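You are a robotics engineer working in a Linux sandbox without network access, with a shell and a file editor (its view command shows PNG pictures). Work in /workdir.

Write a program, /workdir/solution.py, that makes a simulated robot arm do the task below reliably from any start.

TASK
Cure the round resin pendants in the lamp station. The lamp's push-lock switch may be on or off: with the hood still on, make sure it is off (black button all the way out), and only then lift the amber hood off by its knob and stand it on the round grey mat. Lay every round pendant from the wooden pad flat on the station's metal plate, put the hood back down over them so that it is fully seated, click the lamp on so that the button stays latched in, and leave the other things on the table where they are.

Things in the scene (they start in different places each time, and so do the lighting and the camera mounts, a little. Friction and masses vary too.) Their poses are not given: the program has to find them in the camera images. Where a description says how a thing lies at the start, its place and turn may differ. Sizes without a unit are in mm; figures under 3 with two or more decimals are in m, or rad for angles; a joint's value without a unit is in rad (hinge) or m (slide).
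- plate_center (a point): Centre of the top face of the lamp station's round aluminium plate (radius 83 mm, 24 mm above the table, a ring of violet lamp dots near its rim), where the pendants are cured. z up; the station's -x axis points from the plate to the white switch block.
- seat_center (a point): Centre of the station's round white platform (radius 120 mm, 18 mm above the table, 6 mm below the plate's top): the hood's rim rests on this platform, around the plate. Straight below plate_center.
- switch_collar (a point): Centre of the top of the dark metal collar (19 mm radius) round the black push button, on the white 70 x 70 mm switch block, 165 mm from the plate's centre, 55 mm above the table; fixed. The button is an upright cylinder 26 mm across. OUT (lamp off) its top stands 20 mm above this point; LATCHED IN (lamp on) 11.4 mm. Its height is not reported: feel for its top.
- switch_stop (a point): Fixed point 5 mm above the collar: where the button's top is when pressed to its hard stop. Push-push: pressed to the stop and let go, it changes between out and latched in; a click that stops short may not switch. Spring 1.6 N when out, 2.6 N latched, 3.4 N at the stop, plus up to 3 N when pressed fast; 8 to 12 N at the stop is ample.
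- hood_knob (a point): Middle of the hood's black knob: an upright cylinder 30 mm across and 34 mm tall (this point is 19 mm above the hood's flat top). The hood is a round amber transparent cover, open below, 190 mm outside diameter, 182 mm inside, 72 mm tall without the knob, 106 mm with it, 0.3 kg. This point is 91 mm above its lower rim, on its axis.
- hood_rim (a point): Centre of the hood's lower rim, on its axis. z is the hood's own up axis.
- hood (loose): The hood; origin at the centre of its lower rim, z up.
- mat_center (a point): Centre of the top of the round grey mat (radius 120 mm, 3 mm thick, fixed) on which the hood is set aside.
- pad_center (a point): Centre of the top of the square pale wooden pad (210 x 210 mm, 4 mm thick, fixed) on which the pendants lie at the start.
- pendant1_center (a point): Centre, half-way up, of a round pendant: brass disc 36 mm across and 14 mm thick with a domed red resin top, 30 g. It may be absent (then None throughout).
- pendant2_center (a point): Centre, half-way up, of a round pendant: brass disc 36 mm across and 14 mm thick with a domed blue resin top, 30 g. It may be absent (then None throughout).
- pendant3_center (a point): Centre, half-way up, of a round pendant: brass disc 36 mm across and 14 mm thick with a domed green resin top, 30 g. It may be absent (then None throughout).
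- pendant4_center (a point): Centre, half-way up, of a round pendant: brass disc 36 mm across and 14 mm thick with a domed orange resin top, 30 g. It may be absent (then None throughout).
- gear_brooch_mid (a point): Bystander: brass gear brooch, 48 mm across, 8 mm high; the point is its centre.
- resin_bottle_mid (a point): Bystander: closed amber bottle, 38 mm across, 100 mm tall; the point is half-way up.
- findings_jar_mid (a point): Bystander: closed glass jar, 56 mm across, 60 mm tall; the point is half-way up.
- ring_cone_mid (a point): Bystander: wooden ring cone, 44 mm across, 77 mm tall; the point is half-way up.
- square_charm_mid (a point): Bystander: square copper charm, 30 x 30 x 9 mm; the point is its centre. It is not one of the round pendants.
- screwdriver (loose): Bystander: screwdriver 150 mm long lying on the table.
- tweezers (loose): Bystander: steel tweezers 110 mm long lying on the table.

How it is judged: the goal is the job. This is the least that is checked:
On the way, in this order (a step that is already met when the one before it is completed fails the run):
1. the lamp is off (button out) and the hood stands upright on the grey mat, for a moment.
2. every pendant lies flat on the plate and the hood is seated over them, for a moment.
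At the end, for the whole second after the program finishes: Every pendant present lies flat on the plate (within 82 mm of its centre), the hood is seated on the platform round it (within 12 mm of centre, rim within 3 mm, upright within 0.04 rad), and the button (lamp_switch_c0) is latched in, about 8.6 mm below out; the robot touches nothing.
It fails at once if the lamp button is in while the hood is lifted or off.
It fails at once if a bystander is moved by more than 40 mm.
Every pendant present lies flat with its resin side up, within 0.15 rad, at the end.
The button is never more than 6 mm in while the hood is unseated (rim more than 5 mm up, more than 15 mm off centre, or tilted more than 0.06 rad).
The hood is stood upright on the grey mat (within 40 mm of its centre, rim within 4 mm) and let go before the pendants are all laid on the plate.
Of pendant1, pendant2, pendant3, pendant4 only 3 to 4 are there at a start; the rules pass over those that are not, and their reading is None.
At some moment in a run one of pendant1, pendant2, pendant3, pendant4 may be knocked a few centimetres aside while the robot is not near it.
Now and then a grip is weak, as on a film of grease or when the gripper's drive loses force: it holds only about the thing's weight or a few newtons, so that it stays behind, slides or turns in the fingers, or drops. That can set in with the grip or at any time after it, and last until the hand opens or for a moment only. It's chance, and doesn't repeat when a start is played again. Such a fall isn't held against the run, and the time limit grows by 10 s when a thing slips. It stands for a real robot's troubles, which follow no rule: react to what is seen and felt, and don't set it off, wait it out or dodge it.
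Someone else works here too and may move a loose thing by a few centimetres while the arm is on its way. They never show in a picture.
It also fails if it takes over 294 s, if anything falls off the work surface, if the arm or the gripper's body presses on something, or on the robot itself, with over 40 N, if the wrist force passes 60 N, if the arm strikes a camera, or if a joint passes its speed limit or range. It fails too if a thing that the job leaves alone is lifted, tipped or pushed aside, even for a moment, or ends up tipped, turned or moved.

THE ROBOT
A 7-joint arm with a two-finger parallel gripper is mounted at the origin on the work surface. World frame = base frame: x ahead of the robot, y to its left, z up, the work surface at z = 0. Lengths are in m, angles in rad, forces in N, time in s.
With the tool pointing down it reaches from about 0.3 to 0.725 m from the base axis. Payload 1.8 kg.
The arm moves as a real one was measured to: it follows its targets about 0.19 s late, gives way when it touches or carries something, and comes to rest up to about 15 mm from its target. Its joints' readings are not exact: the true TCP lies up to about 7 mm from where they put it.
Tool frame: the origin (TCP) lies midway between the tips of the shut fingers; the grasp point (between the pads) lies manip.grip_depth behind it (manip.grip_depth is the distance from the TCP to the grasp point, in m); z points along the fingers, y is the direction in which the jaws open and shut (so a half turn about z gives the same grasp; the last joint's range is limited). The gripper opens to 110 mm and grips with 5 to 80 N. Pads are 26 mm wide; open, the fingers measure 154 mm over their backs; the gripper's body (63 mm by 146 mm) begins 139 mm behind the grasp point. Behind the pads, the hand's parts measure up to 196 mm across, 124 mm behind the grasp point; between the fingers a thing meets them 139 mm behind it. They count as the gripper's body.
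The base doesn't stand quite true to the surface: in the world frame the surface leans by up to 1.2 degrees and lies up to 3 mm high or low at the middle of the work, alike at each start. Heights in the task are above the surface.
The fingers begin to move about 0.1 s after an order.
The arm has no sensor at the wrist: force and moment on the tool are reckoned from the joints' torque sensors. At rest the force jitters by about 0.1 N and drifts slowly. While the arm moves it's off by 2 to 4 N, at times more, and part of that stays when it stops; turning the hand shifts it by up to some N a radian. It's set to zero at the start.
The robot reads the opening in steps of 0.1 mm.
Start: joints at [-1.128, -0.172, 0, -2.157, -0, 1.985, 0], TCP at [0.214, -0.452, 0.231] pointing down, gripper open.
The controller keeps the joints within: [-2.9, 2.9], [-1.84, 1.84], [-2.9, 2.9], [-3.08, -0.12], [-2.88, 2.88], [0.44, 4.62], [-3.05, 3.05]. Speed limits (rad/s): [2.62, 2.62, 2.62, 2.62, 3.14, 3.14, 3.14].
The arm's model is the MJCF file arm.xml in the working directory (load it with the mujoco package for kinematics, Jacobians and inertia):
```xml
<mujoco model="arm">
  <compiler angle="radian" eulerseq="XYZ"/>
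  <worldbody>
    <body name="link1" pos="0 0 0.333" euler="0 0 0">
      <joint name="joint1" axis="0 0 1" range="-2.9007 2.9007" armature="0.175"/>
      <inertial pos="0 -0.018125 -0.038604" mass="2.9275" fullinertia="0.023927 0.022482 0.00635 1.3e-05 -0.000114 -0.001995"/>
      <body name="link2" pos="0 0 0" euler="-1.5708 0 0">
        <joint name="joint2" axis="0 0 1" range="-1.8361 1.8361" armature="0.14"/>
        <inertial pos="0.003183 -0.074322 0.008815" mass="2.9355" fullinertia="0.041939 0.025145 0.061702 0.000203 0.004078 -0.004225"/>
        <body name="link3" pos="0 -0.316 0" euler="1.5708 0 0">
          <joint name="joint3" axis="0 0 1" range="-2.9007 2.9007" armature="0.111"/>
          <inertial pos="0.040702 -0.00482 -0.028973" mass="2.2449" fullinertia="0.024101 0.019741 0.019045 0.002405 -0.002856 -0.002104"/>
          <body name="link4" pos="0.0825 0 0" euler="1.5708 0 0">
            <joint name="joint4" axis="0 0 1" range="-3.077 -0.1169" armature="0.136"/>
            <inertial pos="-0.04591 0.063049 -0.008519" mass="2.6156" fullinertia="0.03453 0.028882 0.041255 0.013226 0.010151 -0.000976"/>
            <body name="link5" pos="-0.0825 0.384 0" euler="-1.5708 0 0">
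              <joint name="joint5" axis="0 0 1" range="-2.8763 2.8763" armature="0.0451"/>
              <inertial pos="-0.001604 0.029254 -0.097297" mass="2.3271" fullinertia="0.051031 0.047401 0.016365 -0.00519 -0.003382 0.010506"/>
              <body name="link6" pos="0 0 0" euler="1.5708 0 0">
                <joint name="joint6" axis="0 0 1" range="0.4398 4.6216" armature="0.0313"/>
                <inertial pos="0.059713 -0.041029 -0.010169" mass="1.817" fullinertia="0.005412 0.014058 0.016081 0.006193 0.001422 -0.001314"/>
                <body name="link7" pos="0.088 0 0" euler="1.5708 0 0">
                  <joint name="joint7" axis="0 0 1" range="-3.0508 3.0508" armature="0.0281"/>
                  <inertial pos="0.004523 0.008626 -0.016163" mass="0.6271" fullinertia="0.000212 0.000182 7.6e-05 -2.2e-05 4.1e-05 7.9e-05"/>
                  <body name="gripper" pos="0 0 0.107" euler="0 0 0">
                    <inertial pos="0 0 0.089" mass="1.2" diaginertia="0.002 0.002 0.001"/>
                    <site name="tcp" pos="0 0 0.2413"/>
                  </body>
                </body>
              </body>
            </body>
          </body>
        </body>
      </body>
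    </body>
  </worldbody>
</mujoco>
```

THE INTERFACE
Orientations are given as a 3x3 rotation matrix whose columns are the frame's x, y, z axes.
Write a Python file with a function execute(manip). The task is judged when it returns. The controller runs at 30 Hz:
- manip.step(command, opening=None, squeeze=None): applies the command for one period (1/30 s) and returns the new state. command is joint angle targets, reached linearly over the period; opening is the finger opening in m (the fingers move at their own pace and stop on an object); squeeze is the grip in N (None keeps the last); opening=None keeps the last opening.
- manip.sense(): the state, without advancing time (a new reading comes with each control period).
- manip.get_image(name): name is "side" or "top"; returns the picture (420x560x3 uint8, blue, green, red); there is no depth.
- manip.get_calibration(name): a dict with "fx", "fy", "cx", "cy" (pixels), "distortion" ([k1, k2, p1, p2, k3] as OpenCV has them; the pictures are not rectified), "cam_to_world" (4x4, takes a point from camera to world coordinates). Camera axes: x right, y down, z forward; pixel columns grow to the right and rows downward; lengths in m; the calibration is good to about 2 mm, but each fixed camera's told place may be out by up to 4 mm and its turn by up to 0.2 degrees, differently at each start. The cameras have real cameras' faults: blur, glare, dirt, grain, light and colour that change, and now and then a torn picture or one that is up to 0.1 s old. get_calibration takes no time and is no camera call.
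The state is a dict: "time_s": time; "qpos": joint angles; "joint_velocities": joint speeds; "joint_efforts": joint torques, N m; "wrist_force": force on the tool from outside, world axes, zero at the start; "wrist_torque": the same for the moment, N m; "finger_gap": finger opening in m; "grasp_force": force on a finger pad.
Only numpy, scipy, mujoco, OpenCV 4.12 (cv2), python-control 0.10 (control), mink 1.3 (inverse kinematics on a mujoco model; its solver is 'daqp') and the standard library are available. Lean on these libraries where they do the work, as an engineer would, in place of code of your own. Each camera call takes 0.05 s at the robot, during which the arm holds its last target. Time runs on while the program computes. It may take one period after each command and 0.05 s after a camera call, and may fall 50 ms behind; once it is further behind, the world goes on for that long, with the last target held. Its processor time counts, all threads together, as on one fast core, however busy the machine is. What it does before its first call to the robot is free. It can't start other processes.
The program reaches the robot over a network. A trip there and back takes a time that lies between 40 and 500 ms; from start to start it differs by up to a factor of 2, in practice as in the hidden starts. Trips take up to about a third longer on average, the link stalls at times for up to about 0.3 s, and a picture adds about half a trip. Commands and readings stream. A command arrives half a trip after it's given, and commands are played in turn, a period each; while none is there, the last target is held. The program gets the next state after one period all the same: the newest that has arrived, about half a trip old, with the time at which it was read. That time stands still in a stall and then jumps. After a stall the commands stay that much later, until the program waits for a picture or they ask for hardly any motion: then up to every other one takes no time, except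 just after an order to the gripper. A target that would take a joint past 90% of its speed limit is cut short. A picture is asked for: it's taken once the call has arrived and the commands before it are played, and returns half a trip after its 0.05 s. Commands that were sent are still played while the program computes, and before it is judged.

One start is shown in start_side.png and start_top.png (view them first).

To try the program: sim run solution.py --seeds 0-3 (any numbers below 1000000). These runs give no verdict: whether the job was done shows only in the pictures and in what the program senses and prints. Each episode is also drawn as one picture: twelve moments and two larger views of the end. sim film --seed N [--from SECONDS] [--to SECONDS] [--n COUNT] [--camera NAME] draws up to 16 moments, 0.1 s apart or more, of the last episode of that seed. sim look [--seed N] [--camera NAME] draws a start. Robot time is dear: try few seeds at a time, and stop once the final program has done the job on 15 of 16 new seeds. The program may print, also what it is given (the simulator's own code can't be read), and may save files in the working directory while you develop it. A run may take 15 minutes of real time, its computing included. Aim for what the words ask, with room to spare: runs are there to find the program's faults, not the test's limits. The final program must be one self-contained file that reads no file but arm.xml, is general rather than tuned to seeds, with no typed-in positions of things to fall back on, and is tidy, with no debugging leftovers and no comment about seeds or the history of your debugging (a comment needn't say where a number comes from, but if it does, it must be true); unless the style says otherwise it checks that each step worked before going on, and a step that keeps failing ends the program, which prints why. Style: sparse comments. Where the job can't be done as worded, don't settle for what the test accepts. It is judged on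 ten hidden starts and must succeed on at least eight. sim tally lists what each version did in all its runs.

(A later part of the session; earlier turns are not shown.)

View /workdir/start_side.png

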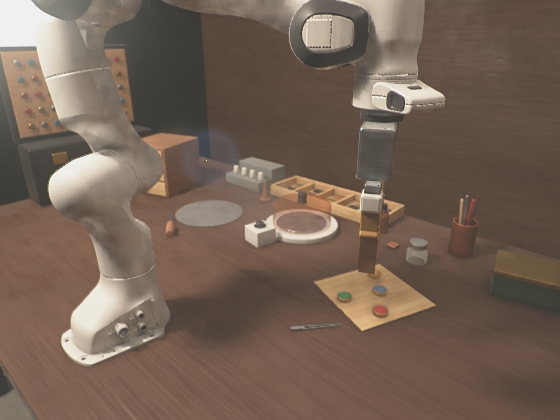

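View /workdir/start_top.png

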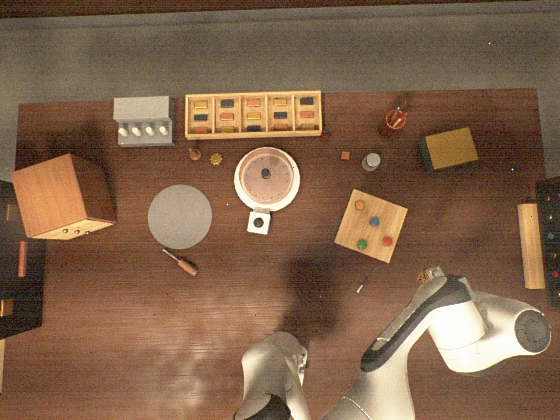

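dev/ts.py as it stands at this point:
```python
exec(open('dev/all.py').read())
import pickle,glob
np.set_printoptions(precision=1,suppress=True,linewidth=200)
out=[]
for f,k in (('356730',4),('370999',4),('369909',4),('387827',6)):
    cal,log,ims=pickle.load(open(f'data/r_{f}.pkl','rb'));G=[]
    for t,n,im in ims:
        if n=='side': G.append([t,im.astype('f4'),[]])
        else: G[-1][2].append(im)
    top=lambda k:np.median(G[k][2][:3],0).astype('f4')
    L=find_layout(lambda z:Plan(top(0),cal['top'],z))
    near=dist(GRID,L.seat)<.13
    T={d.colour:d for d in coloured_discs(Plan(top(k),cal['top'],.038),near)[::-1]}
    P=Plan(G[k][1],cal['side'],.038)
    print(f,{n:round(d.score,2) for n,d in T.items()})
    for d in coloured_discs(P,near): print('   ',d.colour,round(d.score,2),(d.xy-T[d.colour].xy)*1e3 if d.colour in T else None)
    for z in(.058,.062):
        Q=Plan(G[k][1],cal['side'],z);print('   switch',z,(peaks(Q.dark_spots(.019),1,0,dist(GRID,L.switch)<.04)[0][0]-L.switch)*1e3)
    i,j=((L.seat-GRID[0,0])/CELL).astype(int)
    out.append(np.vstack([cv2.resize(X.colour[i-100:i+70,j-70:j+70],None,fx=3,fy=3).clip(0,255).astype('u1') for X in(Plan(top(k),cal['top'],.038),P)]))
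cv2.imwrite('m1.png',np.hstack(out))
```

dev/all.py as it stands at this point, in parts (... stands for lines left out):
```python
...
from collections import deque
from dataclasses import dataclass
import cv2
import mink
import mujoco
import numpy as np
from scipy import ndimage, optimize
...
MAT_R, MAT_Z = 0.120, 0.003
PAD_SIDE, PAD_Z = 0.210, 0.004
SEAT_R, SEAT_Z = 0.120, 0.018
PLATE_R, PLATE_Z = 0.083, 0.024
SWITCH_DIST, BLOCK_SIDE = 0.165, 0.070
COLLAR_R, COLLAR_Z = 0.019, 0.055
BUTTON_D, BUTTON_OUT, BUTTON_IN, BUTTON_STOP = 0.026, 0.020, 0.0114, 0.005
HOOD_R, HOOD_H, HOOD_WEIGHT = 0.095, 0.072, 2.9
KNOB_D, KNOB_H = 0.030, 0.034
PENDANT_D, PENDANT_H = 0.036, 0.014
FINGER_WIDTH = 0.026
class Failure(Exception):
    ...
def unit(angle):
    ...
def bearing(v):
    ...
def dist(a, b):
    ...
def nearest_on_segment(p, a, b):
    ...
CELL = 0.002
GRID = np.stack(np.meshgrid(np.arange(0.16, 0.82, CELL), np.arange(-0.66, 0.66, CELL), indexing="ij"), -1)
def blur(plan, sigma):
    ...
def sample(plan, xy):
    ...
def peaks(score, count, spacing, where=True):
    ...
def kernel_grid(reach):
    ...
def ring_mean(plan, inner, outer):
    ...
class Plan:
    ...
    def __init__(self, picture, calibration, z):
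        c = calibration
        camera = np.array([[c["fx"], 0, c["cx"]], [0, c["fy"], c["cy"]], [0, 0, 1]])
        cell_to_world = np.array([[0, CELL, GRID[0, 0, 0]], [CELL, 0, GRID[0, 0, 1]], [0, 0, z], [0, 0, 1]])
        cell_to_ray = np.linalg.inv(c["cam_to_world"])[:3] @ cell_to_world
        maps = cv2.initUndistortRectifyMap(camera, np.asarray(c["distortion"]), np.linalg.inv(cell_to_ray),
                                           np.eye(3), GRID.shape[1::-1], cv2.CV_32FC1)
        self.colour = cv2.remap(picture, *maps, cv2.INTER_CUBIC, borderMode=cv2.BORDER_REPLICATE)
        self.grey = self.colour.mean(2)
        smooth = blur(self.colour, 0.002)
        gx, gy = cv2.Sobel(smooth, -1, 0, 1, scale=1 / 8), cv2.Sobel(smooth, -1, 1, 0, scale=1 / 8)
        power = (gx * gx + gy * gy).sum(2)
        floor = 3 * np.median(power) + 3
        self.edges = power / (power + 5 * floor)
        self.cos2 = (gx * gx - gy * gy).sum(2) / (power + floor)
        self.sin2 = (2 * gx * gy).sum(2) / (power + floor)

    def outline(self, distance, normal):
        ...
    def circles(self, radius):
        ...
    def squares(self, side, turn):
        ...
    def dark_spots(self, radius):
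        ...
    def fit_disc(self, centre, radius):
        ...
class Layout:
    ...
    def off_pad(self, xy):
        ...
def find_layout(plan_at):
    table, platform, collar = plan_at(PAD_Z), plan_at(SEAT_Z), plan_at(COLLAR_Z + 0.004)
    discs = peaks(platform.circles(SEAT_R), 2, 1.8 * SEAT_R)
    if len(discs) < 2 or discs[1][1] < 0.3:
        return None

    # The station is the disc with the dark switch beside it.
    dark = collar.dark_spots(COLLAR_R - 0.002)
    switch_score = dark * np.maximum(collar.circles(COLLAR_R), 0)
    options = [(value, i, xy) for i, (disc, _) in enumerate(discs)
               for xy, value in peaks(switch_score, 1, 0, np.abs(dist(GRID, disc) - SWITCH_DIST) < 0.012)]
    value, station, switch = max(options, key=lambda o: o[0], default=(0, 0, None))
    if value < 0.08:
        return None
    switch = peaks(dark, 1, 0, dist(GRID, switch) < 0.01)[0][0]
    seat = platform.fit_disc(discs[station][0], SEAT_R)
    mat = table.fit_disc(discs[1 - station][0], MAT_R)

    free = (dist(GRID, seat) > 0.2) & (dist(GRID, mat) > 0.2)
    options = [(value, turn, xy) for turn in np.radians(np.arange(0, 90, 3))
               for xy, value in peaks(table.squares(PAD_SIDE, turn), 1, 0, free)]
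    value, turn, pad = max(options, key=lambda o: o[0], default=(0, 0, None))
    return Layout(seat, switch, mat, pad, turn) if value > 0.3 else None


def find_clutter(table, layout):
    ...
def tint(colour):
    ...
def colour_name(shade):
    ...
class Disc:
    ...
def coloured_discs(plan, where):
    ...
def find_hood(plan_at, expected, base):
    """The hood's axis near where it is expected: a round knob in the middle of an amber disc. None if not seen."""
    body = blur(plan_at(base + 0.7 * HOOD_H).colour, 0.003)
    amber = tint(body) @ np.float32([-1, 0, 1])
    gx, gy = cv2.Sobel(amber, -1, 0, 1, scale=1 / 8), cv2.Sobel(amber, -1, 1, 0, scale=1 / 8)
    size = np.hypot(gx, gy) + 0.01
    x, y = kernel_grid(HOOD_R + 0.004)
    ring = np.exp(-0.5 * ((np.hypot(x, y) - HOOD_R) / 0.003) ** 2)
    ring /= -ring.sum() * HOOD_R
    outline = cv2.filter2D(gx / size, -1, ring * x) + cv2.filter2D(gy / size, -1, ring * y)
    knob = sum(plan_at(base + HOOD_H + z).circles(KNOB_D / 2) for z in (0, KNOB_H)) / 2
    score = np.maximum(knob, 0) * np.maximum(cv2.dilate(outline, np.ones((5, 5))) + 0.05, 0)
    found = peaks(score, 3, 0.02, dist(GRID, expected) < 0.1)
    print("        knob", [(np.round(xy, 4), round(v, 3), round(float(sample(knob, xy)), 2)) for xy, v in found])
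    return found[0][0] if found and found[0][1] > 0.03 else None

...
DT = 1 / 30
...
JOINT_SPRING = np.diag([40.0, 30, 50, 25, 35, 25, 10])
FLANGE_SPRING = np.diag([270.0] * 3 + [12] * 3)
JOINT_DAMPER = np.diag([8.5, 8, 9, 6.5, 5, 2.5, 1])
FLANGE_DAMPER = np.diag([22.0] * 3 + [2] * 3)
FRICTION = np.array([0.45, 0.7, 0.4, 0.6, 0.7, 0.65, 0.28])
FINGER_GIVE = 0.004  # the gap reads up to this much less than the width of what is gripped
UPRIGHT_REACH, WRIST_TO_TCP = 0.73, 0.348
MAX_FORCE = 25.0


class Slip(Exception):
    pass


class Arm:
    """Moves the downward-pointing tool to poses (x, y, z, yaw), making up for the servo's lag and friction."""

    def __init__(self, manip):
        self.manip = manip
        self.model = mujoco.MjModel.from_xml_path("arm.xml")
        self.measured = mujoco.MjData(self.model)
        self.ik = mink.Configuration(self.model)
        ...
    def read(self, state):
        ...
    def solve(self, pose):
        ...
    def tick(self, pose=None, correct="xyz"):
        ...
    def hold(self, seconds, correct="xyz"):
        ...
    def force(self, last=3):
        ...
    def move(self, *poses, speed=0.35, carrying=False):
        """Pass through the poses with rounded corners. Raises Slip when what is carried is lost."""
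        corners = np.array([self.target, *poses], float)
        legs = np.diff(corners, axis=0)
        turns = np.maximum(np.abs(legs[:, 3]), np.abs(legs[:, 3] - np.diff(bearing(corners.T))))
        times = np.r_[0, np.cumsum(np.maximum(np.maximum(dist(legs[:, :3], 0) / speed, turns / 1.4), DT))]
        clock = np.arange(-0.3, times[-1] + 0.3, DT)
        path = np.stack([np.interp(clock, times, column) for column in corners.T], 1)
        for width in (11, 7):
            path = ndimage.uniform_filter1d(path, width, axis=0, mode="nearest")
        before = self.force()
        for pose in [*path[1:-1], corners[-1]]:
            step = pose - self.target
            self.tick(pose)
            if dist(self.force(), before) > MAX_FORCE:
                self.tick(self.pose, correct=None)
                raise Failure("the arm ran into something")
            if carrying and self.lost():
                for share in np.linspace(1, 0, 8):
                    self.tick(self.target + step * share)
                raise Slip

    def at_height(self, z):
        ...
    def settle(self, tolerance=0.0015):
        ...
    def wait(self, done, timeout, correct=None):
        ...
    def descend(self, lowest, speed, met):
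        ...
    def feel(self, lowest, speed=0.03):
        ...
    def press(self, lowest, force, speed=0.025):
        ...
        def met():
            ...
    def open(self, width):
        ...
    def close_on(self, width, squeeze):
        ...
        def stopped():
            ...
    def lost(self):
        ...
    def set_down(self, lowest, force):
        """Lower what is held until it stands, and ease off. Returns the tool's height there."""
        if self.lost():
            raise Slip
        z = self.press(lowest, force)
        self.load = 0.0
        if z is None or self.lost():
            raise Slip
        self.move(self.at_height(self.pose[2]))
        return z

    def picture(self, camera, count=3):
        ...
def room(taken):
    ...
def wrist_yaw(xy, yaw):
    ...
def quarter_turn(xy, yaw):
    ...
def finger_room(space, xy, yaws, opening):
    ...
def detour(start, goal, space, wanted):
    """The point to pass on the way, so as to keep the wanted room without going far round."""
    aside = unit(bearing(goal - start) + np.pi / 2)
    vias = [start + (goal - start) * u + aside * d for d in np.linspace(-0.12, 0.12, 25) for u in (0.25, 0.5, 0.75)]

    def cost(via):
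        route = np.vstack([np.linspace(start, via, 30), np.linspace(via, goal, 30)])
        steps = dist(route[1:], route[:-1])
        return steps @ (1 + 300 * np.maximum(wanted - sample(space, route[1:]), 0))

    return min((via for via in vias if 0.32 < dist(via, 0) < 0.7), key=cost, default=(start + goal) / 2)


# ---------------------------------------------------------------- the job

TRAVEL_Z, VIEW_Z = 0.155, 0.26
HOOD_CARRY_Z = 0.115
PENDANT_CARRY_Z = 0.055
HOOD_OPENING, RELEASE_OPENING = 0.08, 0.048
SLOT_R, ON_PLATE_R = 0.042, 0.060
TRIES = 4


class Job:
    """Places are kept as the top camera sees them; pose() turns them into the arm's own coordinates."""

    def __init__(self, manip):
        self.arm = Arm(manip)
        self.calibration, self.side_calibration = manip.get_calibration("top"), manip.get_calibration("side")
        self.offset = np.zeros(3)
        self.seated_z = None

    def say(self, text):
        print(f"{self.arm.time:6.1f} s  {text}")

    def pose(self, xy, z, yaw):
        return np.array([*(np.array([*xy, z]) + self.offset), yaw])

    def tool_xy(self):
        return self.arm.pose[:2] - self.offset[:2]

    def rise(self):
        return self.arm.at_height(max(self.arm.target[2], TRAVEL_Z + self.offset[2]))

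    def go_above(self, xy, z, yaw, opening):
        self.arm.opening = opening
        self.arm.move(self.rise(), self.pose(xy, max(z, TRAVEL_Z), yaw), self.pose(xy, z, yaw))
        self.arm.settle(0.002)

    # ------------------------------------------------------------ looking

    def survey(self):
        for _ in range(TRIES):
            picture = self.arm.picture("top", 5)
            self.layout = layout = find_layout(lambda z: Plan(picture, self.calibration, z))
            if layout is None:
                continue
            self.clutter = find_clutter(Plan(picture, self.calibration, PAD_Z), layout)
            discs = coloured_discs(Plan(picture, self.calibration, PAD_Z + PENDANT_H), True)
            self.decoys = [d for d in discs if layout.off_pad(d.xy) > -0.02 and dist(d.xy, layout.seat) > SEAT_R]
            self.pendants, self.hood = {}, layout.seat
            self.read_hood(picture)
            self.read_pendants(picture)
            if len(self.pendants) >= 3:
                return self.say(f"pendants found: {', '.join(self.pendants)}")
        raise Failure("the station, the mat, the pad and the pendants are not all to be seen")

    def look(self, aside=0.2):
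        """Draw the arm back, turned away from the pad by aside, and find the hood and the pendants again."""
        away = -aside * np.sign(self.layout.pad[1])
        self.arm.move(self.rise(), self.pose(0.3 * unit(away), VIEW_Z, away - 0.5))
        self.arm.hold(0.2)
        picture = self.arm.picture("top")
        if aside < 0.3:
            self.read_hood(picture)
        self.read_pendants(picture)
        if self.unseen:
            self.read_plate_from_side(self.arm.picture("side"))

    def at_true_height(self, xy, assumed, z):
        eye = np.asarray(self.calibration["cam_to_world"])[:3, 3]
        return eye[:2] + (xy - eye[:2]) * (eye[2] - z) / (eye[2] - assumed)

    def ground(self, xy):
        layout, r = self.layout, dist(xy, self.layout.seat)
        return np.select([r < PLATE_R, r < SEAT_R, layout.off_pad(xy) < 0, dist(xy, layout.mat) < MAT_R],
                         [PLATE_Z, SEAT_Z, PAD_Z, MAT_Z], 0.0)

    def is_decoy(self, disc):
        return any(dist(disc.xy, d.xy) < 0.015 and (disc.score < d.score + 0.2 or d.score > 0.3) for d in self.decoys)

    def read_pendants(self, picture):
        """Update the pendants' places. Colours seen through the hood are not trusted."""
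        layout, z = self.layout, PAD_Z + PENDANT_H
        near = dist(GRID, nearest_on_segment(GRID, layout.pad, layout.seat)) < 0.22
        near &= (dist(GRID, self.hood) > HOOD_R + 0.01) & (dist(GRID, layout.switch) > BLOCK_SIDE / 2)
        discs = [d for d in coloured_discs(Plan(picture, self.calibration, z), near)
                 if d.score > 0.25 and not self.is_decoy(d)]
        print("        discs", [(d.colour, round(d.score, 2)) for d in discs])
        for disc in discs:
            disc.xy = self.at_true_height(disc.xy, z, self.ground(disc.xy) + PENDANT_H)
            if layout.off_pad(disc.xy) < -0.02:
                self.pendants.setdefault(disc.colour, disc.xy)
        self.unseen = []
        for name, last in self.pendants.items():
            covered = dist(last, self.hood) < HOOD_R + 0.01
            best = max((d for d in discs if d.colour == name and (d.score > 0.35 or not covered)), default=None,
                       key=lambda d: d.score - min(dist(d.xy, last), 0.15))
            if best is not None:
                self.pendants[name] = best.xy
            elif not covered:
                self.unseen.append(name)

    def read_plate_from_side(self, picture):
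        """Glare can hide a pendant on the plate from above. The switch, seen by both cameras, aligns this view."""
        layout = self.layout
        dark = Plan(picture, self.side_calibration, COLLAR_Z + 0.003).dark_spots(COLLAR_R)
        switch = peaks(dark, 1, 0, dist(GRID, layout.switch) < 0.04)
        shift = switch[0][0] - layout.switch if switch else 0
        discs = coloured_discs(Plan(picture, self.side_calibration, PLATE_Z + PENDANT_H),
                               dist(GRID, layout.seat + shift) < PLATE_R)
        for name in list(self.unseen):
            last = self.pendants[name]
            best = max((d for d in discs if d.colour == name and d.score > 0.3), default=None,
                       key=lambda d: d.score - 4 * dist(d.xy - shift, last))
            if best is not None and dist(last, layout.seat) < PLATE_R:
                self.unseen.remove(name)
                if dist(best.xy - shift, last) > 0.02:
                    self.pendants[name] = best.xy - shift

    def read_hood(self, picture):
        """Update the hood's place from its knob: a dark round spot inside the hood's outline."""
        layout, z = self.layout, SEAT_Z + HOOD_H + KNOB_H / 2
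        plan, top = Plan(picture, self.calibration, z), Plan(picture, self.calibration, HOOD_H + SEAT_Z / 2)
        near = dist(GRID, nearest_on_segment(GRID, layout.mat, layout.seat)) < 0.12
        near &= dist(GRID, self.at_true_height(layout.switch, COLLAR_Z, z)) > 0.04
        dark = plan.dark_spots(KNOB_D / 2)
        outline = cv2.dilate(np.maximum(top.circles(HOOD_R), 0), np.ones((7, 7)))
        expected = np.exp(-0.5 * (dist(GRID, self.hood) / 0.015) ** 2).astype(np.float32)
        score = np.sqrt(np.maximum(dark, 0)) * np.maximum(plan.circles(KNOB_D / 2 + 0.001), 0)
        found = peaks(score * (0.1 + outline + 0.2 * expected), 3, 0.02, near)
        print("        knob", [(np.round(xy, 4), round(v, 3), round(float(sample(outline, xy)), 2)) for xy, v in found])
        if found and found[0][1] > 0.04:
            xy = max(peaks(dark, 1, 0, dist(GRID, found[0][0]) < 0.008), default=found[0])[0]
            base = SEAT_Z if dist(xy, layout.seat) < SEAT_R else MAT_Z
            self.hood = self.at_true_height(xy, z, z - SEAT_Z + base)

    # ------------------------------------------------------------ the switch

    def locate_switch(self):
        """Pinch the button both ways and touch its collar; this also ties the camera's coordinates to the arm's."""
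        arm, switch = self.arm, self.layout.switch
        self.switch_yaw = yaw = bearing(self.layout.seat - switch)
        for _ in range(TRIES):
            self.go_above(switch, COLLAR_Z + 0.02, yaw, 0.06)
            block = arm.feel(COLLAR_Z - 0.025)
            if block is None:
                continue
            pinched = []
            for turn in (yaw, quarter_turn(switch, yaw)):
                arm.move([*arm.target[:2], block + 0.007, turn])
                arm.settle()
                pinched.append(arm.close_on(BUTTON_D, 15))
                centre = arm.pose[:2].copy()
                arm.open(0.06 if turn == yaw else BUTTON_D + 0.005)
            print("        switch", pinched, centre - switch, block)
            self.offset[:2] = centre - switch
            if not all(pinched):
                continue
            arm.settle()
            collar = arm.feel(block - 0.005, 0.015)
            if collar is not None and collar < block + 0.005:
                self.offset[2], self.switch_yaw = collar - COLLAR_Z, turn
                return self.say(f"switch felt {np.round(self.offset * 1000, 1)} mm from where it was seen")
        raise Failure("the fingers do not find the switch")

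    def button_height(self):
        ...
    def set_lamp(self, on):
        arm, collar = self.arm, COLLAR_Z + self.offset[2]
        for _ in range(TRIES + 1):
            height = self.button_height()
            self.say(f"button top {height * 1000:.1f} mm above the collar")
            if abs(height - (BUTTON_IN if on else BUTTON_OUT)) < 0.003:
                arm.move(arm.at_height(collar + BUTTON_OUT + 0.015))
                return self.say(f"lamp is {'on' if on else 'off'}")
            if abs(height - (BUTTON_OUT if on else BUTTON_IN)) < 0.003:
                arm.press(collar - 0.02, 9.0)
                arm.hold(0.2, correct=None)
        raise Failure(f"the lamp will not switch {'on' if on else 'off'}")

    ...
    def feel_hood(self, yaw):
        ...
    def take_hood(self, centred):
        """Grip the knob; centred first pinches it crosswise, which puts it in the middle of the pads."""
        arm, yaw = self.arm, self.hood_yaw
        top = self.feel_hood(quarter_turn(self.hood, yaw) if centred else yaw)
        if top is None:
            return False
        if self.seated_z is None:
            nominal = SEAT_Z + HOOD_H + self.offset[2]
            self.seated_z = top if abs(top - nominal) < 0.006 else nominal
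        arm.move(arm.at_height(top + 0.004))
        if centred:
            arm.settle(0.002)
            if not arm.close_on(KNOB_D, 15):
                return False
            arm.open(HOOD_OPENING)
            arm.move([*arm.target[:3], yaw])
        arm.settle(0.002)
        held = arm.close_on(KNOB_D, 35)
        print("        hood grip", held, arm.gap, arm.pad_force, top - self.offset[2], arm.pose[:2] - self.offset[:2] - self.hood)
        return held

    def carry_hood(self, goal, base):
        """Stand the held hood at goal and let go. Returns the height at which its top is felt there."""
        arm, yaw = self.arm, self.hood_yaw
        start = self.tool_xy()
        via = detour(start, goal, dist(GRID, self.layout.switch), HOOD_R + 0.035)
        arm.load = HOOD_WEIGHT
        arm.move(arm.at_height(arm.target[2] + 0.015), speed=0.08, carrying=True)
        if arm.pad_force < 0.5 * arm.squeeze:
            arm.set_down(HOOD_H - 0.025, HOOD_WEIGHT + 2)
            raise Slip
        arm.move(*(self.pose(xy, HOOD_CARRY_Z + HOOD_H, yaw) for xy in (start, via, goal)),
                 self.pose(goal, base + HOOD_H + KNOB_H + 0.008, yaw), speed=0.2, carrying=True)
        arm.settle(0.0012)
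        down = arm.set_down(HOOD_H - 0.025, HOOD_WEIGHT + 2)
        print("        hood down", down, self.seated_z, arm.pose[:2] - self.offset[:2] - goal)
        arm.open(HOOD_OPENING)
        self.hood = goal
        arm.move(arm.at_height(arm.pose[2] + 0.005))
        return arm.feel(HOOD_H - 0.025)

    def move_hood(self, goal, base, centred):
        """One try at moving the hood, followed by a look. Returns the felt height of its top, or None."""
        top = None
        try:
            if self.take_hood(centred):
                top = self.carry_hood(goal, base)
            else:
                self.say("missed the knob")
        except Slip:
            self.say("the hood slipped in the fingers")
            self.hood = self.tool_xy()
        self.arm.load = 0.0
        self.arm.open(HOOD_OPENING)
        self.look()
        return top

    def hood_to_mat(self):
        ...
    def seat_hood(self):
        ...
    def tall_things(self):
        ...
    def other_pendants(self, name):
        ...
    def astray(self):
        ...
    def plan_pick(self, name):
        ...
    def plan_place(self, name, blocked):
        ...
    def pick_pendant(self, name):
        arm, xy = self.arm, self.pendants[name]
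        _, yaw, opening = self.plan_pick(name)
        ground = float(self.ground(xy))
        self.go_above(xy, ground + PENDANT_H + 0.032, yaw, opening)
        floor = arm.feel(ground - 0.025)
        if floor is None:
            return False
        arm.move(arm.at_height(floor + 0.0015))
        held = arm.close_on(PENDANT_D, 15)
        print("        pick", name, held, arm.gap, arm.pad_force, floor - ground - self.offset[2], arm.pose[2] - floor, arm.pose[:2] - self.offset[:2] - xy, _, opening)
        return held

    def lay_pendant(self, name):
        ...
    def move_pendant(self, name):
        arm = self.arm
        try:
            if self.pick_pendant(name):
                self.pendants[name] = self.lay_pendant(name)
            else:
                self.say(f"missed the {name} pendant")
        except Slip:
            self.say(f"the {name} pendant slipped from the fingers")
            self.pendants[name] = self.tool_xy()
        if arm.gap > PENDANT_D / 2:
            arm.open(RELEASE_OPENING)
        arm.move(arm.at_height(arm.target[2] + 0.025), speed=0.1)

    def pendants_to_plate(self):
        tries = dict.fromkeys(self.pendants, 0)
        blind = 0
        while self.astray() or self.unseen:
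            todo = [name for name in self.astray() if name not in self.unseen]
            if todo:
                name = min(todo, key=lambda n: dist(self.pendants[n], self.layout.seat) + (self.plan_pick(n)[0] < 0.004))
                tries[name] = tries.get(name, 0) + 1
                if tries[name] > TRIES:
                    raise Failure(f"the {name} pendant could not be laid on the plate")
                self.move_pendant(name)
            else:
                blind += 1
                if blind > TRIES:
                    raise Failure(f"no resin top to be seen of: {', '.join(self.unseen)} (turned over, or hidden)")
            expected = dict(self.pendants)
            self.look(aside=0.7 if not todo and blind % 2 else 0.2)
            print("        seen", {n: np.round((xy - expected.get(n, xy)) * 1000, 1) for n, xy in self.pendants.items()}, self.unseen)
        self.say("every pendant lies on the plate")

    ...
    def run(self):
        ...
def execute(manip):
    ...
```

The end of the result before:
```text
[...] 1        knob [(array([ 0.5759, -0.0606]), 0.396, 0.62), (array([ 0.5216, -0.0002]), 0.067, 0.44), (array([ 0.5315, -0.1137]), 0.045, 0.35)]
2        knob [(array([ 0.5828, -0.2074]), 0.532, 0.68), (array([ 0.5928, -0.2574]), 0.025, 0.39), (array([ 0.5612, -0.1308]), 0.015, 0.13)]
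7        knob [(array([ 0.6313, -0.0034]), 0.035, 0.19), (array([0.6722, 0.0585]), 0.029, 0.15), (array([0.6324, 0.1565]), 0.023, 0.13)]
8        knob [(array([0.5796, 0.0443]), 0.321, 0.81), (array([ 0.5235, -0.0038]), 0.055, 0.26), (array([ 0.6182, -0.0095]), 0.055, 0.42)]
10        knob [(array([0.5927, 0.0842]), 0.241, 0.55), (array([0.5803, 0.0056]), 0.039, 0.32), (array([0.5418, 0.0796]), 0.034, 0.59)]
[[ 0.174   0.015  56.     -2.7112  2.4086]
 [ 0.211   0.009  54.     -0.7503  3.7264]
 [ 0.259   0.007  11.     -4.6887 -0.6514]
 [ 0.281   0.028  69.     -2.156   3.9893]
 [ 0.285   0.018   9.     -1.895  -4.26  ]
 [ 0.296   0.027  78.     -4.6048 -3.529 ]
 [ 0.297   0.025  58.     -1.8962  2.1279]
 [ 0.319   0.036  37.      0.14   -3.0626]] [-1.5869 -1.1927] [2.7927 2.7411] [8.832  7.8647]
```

```bash
cd /workdir; python3 - <<'E'
import re
def rep(a,b,new):
    global s
    i=s.index(a);j=s.index(b,i);s=s[:i]+new+s[j:]
def sub(a,b):
    global s
    assert s.count(a)==1,(a,s.count(a));s=s.replace(a,b)
s=open('dev/all.py').read()
s=re.sub(r'\n +print\("        .*','',s)
sub("found = peaks(score, 3, 0.02, dist(GRID, expected) < 0.1)","found = peaks(score, 1, 0, dist(GRID, expected) < 0.1)")
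sub("found[0][1] > 0.03 else None","found[0][1] > 0.08 else None")
sub("switch = peaks(dark, 1, 0, dist(GRID, switch) < 0.01)[0][0]","switch = next((xy for xy, _ in peaks(dark, 1, 0, dist(GRID, switch) < 0.01)), switch)")
sub("        self.edges = power / (power + 5 * floor)\n","")
rep("    def read_hood(self","    # ------------------------------------------------------------ the switch",'''    def read_hood(self, picture):
        layout = self.layout
        for expected in (self.hood, layout.seat, layout.mat):
            base = SEAT_Z if dist(expected, layout.seat) < SEAT_R else MAT_Z
            found = find_hood(lambda z: Plan(picture, self.calibration, z), expected, base)
            if found is not None:
                self.hood = found
                return
        self.say("the hood is not to be seen; going by where it was left and by touch")

''')
sub('''self.decoys = [d for d in discs if layout.off_pad(d.xy) > -0.02 and dist(d.xy, layout.seat) > SEAT_R]''','''self.decoys = [d for d in discs if not self.on_pad(d) and dist(d.xy, layout.seat) > SEAT_R]''')
sub("    def is_decoy(self, disc):\n",'''    def on_pad(self, disc):
        """Near the pad's edge a disc has to be a clear one, as the corners look a little round."""
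        return self.layout.off_pad(disc.xy) < (0 if disc.score > 0.35 else -0.02)

    def is_decoy(self, disc):
        """True for round things that lay off the pad at the start."""
''')
sub("            if layout.off_pad(disc.xy) < -0.02:\n","            if self.on_pad(disc):\n")
sub("if d.score > 0.25 and not self.is_decoy(d)]","if d.score > 0.22 and not self.is_decoy(d)]")
sub('''class Slip(Exception):
    pass''','''class Slip(Exception):
    """The grip gave way, with the tool at this pose."""

    def __init__(self, pose):
        super().__init__()
        self.pose = pose''')
sub('''                for share in np.linspace(1, 0, 8):
                    self.tick(self.target + step * share)
                raise Slip
''','''                slip = Slip(self.pose)
                for share in np.linspace(1, 0, 8):
                    self.tick(self.target + step * share)
                raise slip
''')
s=s.replace("            raise Slip\n        z = self","            raise Slip(self.pose)\n        z = self").replace("            raise Slip\n        self.move","            raise Slip(self.pose)\n        self.move").replace("            raise Slip\n        arm.move","            raise Slip(arm.pose)\n        arm.move")
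sub('''        except Slip:
            self.say("the hood slipped in the fingers")
            self.hood = self.tool_xy()''','''        except Slip as slip:
            self.say("the grip on the hood gave way")
            self.hood = slip.pose[:2] - self.offset[:2]''')
sub('''        except Slip:
            self.say(f"the {name} pendant slipped from the fingers")
            self.pendants[name] = self.tool_xy()''','''        except Slip as slip:
            self.say(f"the {name} pendant slipped from the fingers")
            self.pendants[name] = slip.pose[:2] - self.offset[:2]''')
sub("        down = arm.set_down(HOOD_H","        arm.set_down(HOOD_H")
sub("        held = arm.close_on(KNOB_D, 35)\n        return held","        return arm.close_on(KNOB_D, 35)")
sub("        held = arm.close_on(PENDANT_D, 15)\n        return held","        return arm.close_on(PENDANT_D, 15)")
sub("            expected = dict(self.pendants)\n","")
sub("TRIES = 4","TRIES = 5");sub("range(TRIES + 1)","range(TRIES)")
open('solution.py','w').write(s)
E
sed -n '/^class Job/,$p' solution.py
```

```text
class Job:
    """Places are kept as the top camera sees them; pose() turns them into the arm's own coordinates."""

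    def __init__(self, manip):
        self.arm = Arm(manip)
        self.calibration, self.side_calibration = manip.get_calibration("top"), manip.get_calibration("side")
        self.offset = np.zeros(3)
        self.seated_z = None

    def say(self, text):
        print(f"{self.arm.time:6.1f} s  {text}")

    def pose(self, xy, z, yaw):
        return np.array([*(np.array([*xy, z]) + self.offset), yaw])

    def tool_xy(self):
        return self.arm.pose[:2] - self.offset[:2]

    def rise(self):
        return self.arm.at_height(max(self.arm.target[2], TRAVEL_Z + self.offset[2]))

    def go_above(self, xy, z, yaw, opening):
        self.arm.opening = opening
        self.arm.move(self.rise(), self.pose(xy, max(z, TRAVEL_Z), yaw), self.pose(xy, z, yaw))
        self.arm.settle(0.002)

    # ------------------------------------------------------------ looking

    def survey(self):
        for _ in range(TRIES):
            picture = self.arm.picture("top", 5)
            self.layout = layout = find_layout(lambda z: Plan(picture, self.calibration, z))
            if layout is None:
                continue
            self.clutter = find_clutter(Plan(picture, self.calibration, PAD_Z), layout)
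            discs = coloured_discs(Plan(picture, self.calibration, PAD_Z + PENDANT_H), True)
            self.decoys = [d for d in discs if not self.on_pad(d) and dist(d.xy, layout.seat) > SEAT_R]
            self.pendants, self.hood = {}, layout.seat
            self.read_hood(picture)
            self.read_pendants(picture)
            if len(self.pendants) >= 3:
                return self.say(f"pendants found: {', '.join(self.pendants)}")
        raise Failure("the station, the mat, the pad and the pendants are not all to be seen")

    def look(self, aside=0.2):
        """Draw the arm back, turned away from the pad by aside, and find the hood and the pendants again."""
        away = -aside * np.sign(self.layout.pad[1])
        self.arm.move(self.rise(), self.pose(0.3 * unit(away), VIEW_Z, away - 0.5))
        self.arm.hold(0.2)
        picture = self.arm.picture("top")
        if aside < 0.3:
            self.read_hood(picture)
        self.read_pendants(picture)
        if self.unseen:
            self.read_plate_from_side(self.arm.picture("side"))

    def at_true_height(self, xy, assumed, z):
        eye = np.asarray(self.calibration["cam_to_world"])[:3, 3]
        return eye[:2] + (xy - eye[:2]) * (eye[2] - z) / (eye[2] - assumed)

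    def ground(self, xy):
        layout, r = self.layout, dist(xy, self.layout.seat)
        return np.select([r < PLATE_R, r < SEAT_R, layout.off_pad(xy) < 0, dist(xy, layout.mat) < MAT_R],
                         [PLATE_Z, SEAT_Z, PAD_Z, MAT_Z], 0.0)

    def on_pad(self, disc):
        """Near the pad's edge a disc has to be a clear one, as the corners look a little round."""
        return self.layout.off_pad(disc.xy) < (0 if disc.score > 0.35 else -0.02)

    def is_decoy(self, disc):
        """True for round things that lay off the pad at the start."""
        return any(dist(disc.xy, d.xy) < 0.015 and (disc.score < d.score + 0.2 or d.score > 0.3) for d in self.decoys)

    def read_pendants(self, picture):
        """Update the pendants' places. Colours seen through the hood are not trusted."""
        layout, z = self.layout, PAD_Z + PENDANT_H
        near = dist(GRID, nearest_on_segment(GRID, layout.pad, layout.seat)) < 0.22
        near &= (dist(GRID, self.hood) > HOOD_R + 0.01) & (dist(GRID, layout.switch) > BLOCK_SIDE / 2)
        discs = [d for d in coloured_discs(Plan(picture, self.calibration, z), near)
                 if d.score > 0.22 and not self.is_decoy(d)]
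        for disc in discs:
            disc.xy = self.at_true_height(disc.xy, z, self.ground(disc.xy) + PENDANT_H)
            if self.on_pad(disc):
                self.pendants.setdefault(disc.colour, disc.xy)
        self.unseen = []
        for name, last in self.pendants.items():
            covered = dist(last, self.hood) < HOOD_R + 0.01
            best = max((d for d in discs if d.colour == name and (d.score > 0.35 or not covered)), default=None,
                       key=lambda d: d.score - min(dist(d.xy, last), 0.15))
            if best is not None:
                self.pendants[name] = best.xy
            elif not covered:
                self.unseen.append(name)

    def read_plate_from_side(self, picture):
        """Glare can hide a pendant on the plate from above. The switch, seen by both cameras, aligns this view."""
        layout = self.layout
        dark = Plan(picture, self.side_calibration, COLLAR_Z + 0.003).dark_spots(COLLAR_R)
        switch = peaks(dark, 1, 0, dist(GRID, layout.switch) < 0.04)
        shift = switch[0][0] - layout.switch if switch else 0
        discs = coloured_discs(Plan(picture, self.side_calibration, PLATE_Z + PENDANT_H),
                               dist(GRID, layout.seat + shift) < PLATE_R)
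        for name in list(self.unseen):
            last = self.pendants[name]
            best = max((d for d in discs if d.colour == name and d.score > 0.3), default=None,
                       key=lambda d: d.score - 4 * dist(d.xy - shift, last))
            if best is not None and dist(last, layout.seat) < PLATE_R:
                self.unseen.remove(name)
                if dist(best.xy - shift, last) > 0.02:
                    self.pendants[name] = best.xy - shift

    def read_hood(self, picture):
        layout = self.layout
        for expected in (self.hood, layout.seat, layout.mat):
            base = SEAT_Z if dist(expected, layout.seat) < SEAT_R else MAT_Z
            found = find_hood(lambda z: Plan(picture, self.calibration, z), expected, base)
            if found is not None:
                self.hood = found
                return
        self.say("the hood is not to be seen; going by where it was left and by touch")

    # ------------------------------------------------------------ the switch

    def locate_switch(self):
        """Pinch the button both ways and touch its collar; this also ties the camera's coordinates to the arm's."""
        arm, switch = self.arm, self.layout.switch
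        self.switch_yaw = yaw = bearing(self.layout.seat - switch)
        for _ in range(TRIES):
            self.go_above(switch, COLLAR_Z + 0.02, yaw, 0.06)
            block = arm.feel(COLLAR_Z - 0.025)
            if block is None:
                continue
            pinched = []
            for turn in (yaw, quarter_turn(switch, yaw)):
                arm.move([*arm.target[:2], block + 0.007, turn])
                arm.settle()
                pinched.append(arm.close_on(BUTTON_D, 15))
                centre = arm.pose[:2].copy()
                arm.open(0.06 if turn == yaw else BUTTON_D + 0.005)
            self.offset[:2] = centre - switch
            if not all(pinched):
                continue
            arm.settle()
            collar = arm.feel(block - 0.005, 0.015)
            if collar is not None and collar < block + 0.005:
                self.offset[2], self.switch_yaw = collar - COLLAR_Z, turn
                return self.say(f"switch felt {np.round(self.offset * 1000, 1)} mm from where it was seen")
        raise Failure("the fingers do not find the switch")

    def button_height(self):
        """Feel for the button's top, without going deep enough to click it."""
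        arm, collar = self.arm, COLLAR_Z + self.offset[2]
        arm.move(arm.at_height(collar + BUTTON_OUT + 0.007), speed=0.08)
        arm.open(0.0)
        arm.settle(0.002)
        top = arm.feel(collar + BUTTON_IN - 0.003, 0.015)
        return np.inf if top is None else top - collar

    def set_lamp(self, on):
        arm, collar = self.arm, COLLAR_Z + self.offset[2]
        for _ in range(TRIES):
            height = self.button_height()
            self.say(f"button top {height * 1000:.1f} mm above the collar")
            if abs(height - (BUTTON_IN if on else BUTTON_OUT)) < 0.003:
                arm.move(arm.at_height(collar + BUTTON_OUT + 0.015))
                return self.say(f"lamp is {'on' if on else 'off'}")
            if abs(height - (BUTTON_OUT if on else BUTTON_IN)) < 0.003:
                arm.press(collar - 0.02, 9.0)
                arm.hold(0.2, correct=None)
        raise Failure(f"the lamp will not switch {'on' if on else 'off'}")

    # ------------------------------------------------------------ the hood

    def feel_hood(self, yaw):
        """Come down astride the knob until the fingers rest on the hood's top; returns that height."""
        self.go_above(self.hood, SEAT_Z + HOOD_H + KNOB_H + 0.02, yaw, HOOD_OPENING)
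        return self.arm.feel(HOOD_H - 0.025)

    def take_hood(self, centred):
        """Grip the knob; centred first pinches it crosswise, which puts it in the middle of the pads."""
        arm, yaw = self.arm, self.hood_yaw
        top = self.feel_hood(quarter_turn(self.hood, yaw) if centred else yaw)
        if top is None:
            return False
        if self.seated_z is None:
            nominal = SEAT_Z + HOOD_H + self.offset[2]
            self.seated_z = top if abs(top - nominal) < 0.006 else nominal
        arm.move(arm.at_height(top + 0.004))
        if centred:
            arm.settle(0.002)
            if not arm.close_on(KNOB_D, 15):
                return False
            arm.open(HOOD_OPENING)
            arm.move([*arm.target[:3], yaw])
        arm.settle(0.002)
        return arm.close_on(KNOB_D, 35)

    def carry_hood(self, goal, base):
        """Stand the held hood at goal and let go. Returns the height at which its top is felt there."""
        arm, yaw = self.arm, self.hood_yaw
        start = self.tool_xy()
        via = detour(start, goal, dist(GRID, self.layout.switch), HOOD_R + 0.035)
        arm.load = HOOD_WEIGHT
        arm.move(arm.at_height(arm.target[2] + 0.015), speed=0.08, carrying=True)
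        if arm.pad_force < 0.5 * arm.squeeze:
            arm.set_down(HOOD_H - 0.025, HOOD_WEIGHT + 2)
            raise Slip(arm.pose)
        arm.move(*(self.pose(xy, HOOD_CARRY_Z + HOOD_H, yaw) for xy in (start, via, goal)),
                 self.pose(goal, base + HOOD_H + KNOB_H + 0.008, yaw), speed=0.2, carrying=True)
        arm.settle(0.0012)
        arm.set_down(HOOD_H - 0.025, HOOD_WEIGHT + 2)
        arm.open(HOOD_OPENING)
        self.hood = goal
        arm.move(arm.at_height(arm.pose[2] + 0.005))
        return arm.feel(HOOD_H - 0.025)

    def move_hood(self, goal, base, centred):
        """One try at moving the hood, followed by a look. Returns the felt height of its top, or None."""
        top = None
        try:
            if self.take_hood(centred):
                top = self.carry_hood(goal, base)
            else:
                self.say("missed the knob")
        except Slip as slip:
            self.say("the grip on the hood gave way")
            self.hood = slip.pose[:2] - self.offset[:2]
        self.arm.load = 0.0
        self.arm.open(HOOD_OPENING)
        self.look()
        return top

    def hood_to_mat(self):
        mat = self.layout.mat
        spots = GRID[dist(GRID, mat) < 0.018]
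        goal = spots[np.argmax(np.minimum(sample(room(self.clutter), spots), MAT_R + 0.005) - 0.3 * dist(spots, mat))]
        for _ in range(TRIES):
            top = self.move_hood(goal, MAT_Z, centred=False)
            if top is not None and abs(top - self.offset[2] - MAT_Z - HOOD_H) < 0.018 and dist(self.hood, mat) < 0.03:
                return self.say(f"hood stands on the mat, {dist(self.hood, mat) * 1000:.0f} mm from its centre")
        raise Failure("the hood could not be stood on the mat")

    def seat_hood(self):
        """One try. True if the knob is over the plate's centre and the hood's top as low as at the start."""
        seat = self.layout.seat
        top = self.move_hood(self.seat_aim, SEAT_Z, centred=True)
        aside = dist(self.hood, seat)
        if top is not None and 0.004 < aside < 0.02:
            self.seat_aim = self.seat_aim + seat - self.hood
        if aside > 0.012:
            return False
        if top is None:
            top = self.feel_hood(self.hood_yaw)
        high = np.inf if top is None else top - self.seated_z
        self.say(f"hood is {aside * 1000:.1f} mm off centre and {high * 1000:.1f} mm above its seat")
        return abs(high) < 0.0018

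    # ------------------------------------------------------------ the pendants

    def tall_things(self):
        layout = self.layout
        axis = unit(bearing(layout.seat - layout.switch))
        block = np.abs((GRID - layout.switch) @ np.array([axis, [-axis[1], axis[0]]]).T).max(-1) < BLOCK_SIDE / 2
        return block | (dist(GRID, self.hood) < HOOD_R)

    def other_pendants(self, name):
        others = [dist(GRID, xy) < PENDANT_D / 2 for other, xy in self.pendants.items() if other != name]
        return np.any(others, 0)

    def astray(self):
        """The pendants that do not lie well inside the plate, each on its own."""
        return [name for name, xy in self.pendants.items()
                if dist(xy, self.layout.seat) > ON_PLATE_R
                or any(dist(xy, other) < PENDANT_D - 0.005 for other in self.pendants.values() if other is not xy)]

    def plan_pick(self, name):
        """Returns (room for the fingers, yaw, opening)."""
        xy = self.pendants[name]
        taken = self.clutter | self.other_pendants(name) | (self.ground(GRID) > self.ground(xy) + 0.005)
        space = np.minimum(room(taken), room(self.tall_things()) - 0.012)
        yaws = bearing(xy) + np.linspace(-np.pi / 2, np.pi / 2, 36, endpoint=False)
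        hand_ends = xy + 0.1 * unit(np.array([yaws + np.pi / 2, yaws - np.pi / 2])).transpose(1, 2, 0)
        hand = np.minimum(sample(room(self.clutter), hand_ends).min(0), 0.04)
        for opening in (0.062, 0.054, 0.046):
            fingers = finger_room(space, xy, yaws, opening)
            best = np.argmax(np.minimum(fingers, 0.025) + 0.1 * hand - 0.002 * np.abs(yaws - bearing(xy)))
            if fingers[best] > 0.006:
                break
        return fingers[best], yaws[best], opening

    def plan_place(self, name, blocked):
        """Returns (xy, yaw) of a free place: one of four slots if it can be, the far ones first."""
        seat, toward = self.layout.seat, bearing(self.layout.pad - self.layout.seat)
        space = room(np.any([self.other_pendants(name), *(dist(GRID, xy) < PENDANT_D / 2 for xy in blocked)], 0))
        slots = seat + SLOT_R * unit(toward + np.radians([135, -135, 45, -45])).T
        spare = [seat + r * unit(a) for r in (0, 0.025, 0.048) for a in np.linspace(0, 2 * np.pi, 24, endpoint=False)]
        yaws = bearing(seat) + np.linspace(-np.pi / 2, np.pi / 2, 24, endpoint=False)
        options = []
        for i, xy in enumerate([*slots, *spare]):
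            fingers = finger_room(space, xy, yaws, RELEASE_OPENING)
            best = np.argmax(np.minimum(fingers, 0.016) - 0.002 * np.abs(yaws - self.arm.target[3]))
            free = min(fingers[best], sample(space, xy) - PENDANT_D / 2, 0.008)
            options.append((free - 0.0005 * min(i, 4), xy, yaws[best]))
        return max(options, key=lambda o: o[0])[1:]

    def pick_pendant(self, name):
        arm, xy = self.arm, self.pendants[name]
        _, yaw, opening = self.plan_pick(name)
        ground = float(self.ground(xy))
        self.go_above(xy, ground + PENDANT_H + 0.032, yaw, opening)
        floor = arm.feel(ground - 0.025)
        if floor is None:
            return False
        arm.move(arm.at_height(floor + 0.0015))
        return arm.close_on(PENDANT_D, 15)

    def lay_pendant(self, name):
        """Carry the held pendant low, so that a fall is short. If it lands high on something, try another place."""
        arm, blocked, heights = self.arm, [], []
        while True:
            start, yaw = self.tool_xy(), arm.target[3]
            goal, goal_yaw = self.plan_place(name, blocked)
            via = detour(start, goal, room(self.clutter | self.tall_things()), 0.05)
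            z = PENDANT_CARRY_Z + np.clip(arm.pose[2] - self.offset[2] - self.ground(start), 0, 0.012)
            arm.move(arm.at_height(z + self.offset[2]), speed=0.12, carrying=True)
            arm.move(self.pose(via, z, (yaw + goal_yaw) / 2), self.pose(goal, PENDANT_CARRY_Z, goal_yaw),
                     speed=0.2, carrying=True)
            arm.settle(0.002)
            high = arm.set_down(PLATE_Z - 0.02, 3.0) - PLATE_Z - self.offset[2]
            # The same height at two places means that the pendant hangs low in the fingers.
            if high < 0.009 or len(blocked) == 2 or any(abs(high - h) < 0.002 for h in heights):
                return goal
            blocked.append(goal)
            heights.append(high)

    def move_pendant(self, name):
        arm = self.arm
        try:
            if self.pick_pendant(name):
                self.pendants[name] = self.lay_pendant(name)
            else:
                self.say(f"missed the {name} pendant")
        except Slip as slip:
            self.say(f"the {name} pendant slipped from the fingers")
            self.pendants[name] = slip.pose[:2] - self.offset[:2]
        if arm.gap > PENDANT_D / 2:
            arm.open(RELEASE_OPENING)
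        arm.move(arm.at_height(arm.target[2] + 0.025), speed=0.1)

    def pendants_to_plate(self):
        tries = dict.fromkeys(self.pendants, 0)
        blind = 0
        while self.astray() or self.unseen:
            todo = [name for name in self.astray() if name not in self.unseen]
            if todo:
                name = min(todo, key=lambda n: dist(self.pendants[n], self.layout.seat) + (self.plan_pick(n)[0] < 0.004))
                tries[name] = tries.get(name, 0) + 1
                if tries[name] > TRIES:
                    raise Failure(f"the {name} pendant could not be laid on the plate")
                self.move_pendant(name)
            else:
                blind += 1
                if blind > TRIES:
                    raise Failure(f"no resin top to be seen of: {', '.join(self.unseen)} (turned over, or hidden)")
            self.look(aside=0.7 if not todo and blind % 2 else 0.2)
        self.say("every pendant lies on the plate")

    # ------------------------------------------------------------ all of it

    def run(self):
        self.survey()
        self.seat_aim = self.layout.seat
        self.hood_yaw = (bearing(self.layout.seat) + bearing(self.layout.mat)) / 2
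        self.locate_switch()
        self.set_lamp(on=False)
        for _ in range(TRIES):
            if dist(self.hood, self.layout.seat) < HOOD_R + SEAT_R:
                self.hood_to_mat()
            self.pendants_to_plate()
            if self.seat_hood() and not self.astray():
                break
        else:
            raise Failure("the hood could not be seated over the pendants")
        self.go_above(self.layout.switch, COLLAR_Z + BUTTON_OUT + 0.015, self.switch_yaw, 0.0)
        self.set_lamp(on=True)
        self.look()
        self.say("done")


def execute(manip):
    job = Job(manip)
    try:
        job.run()
    except Failure as why:
        job.say(f"stopped: {why}")
```

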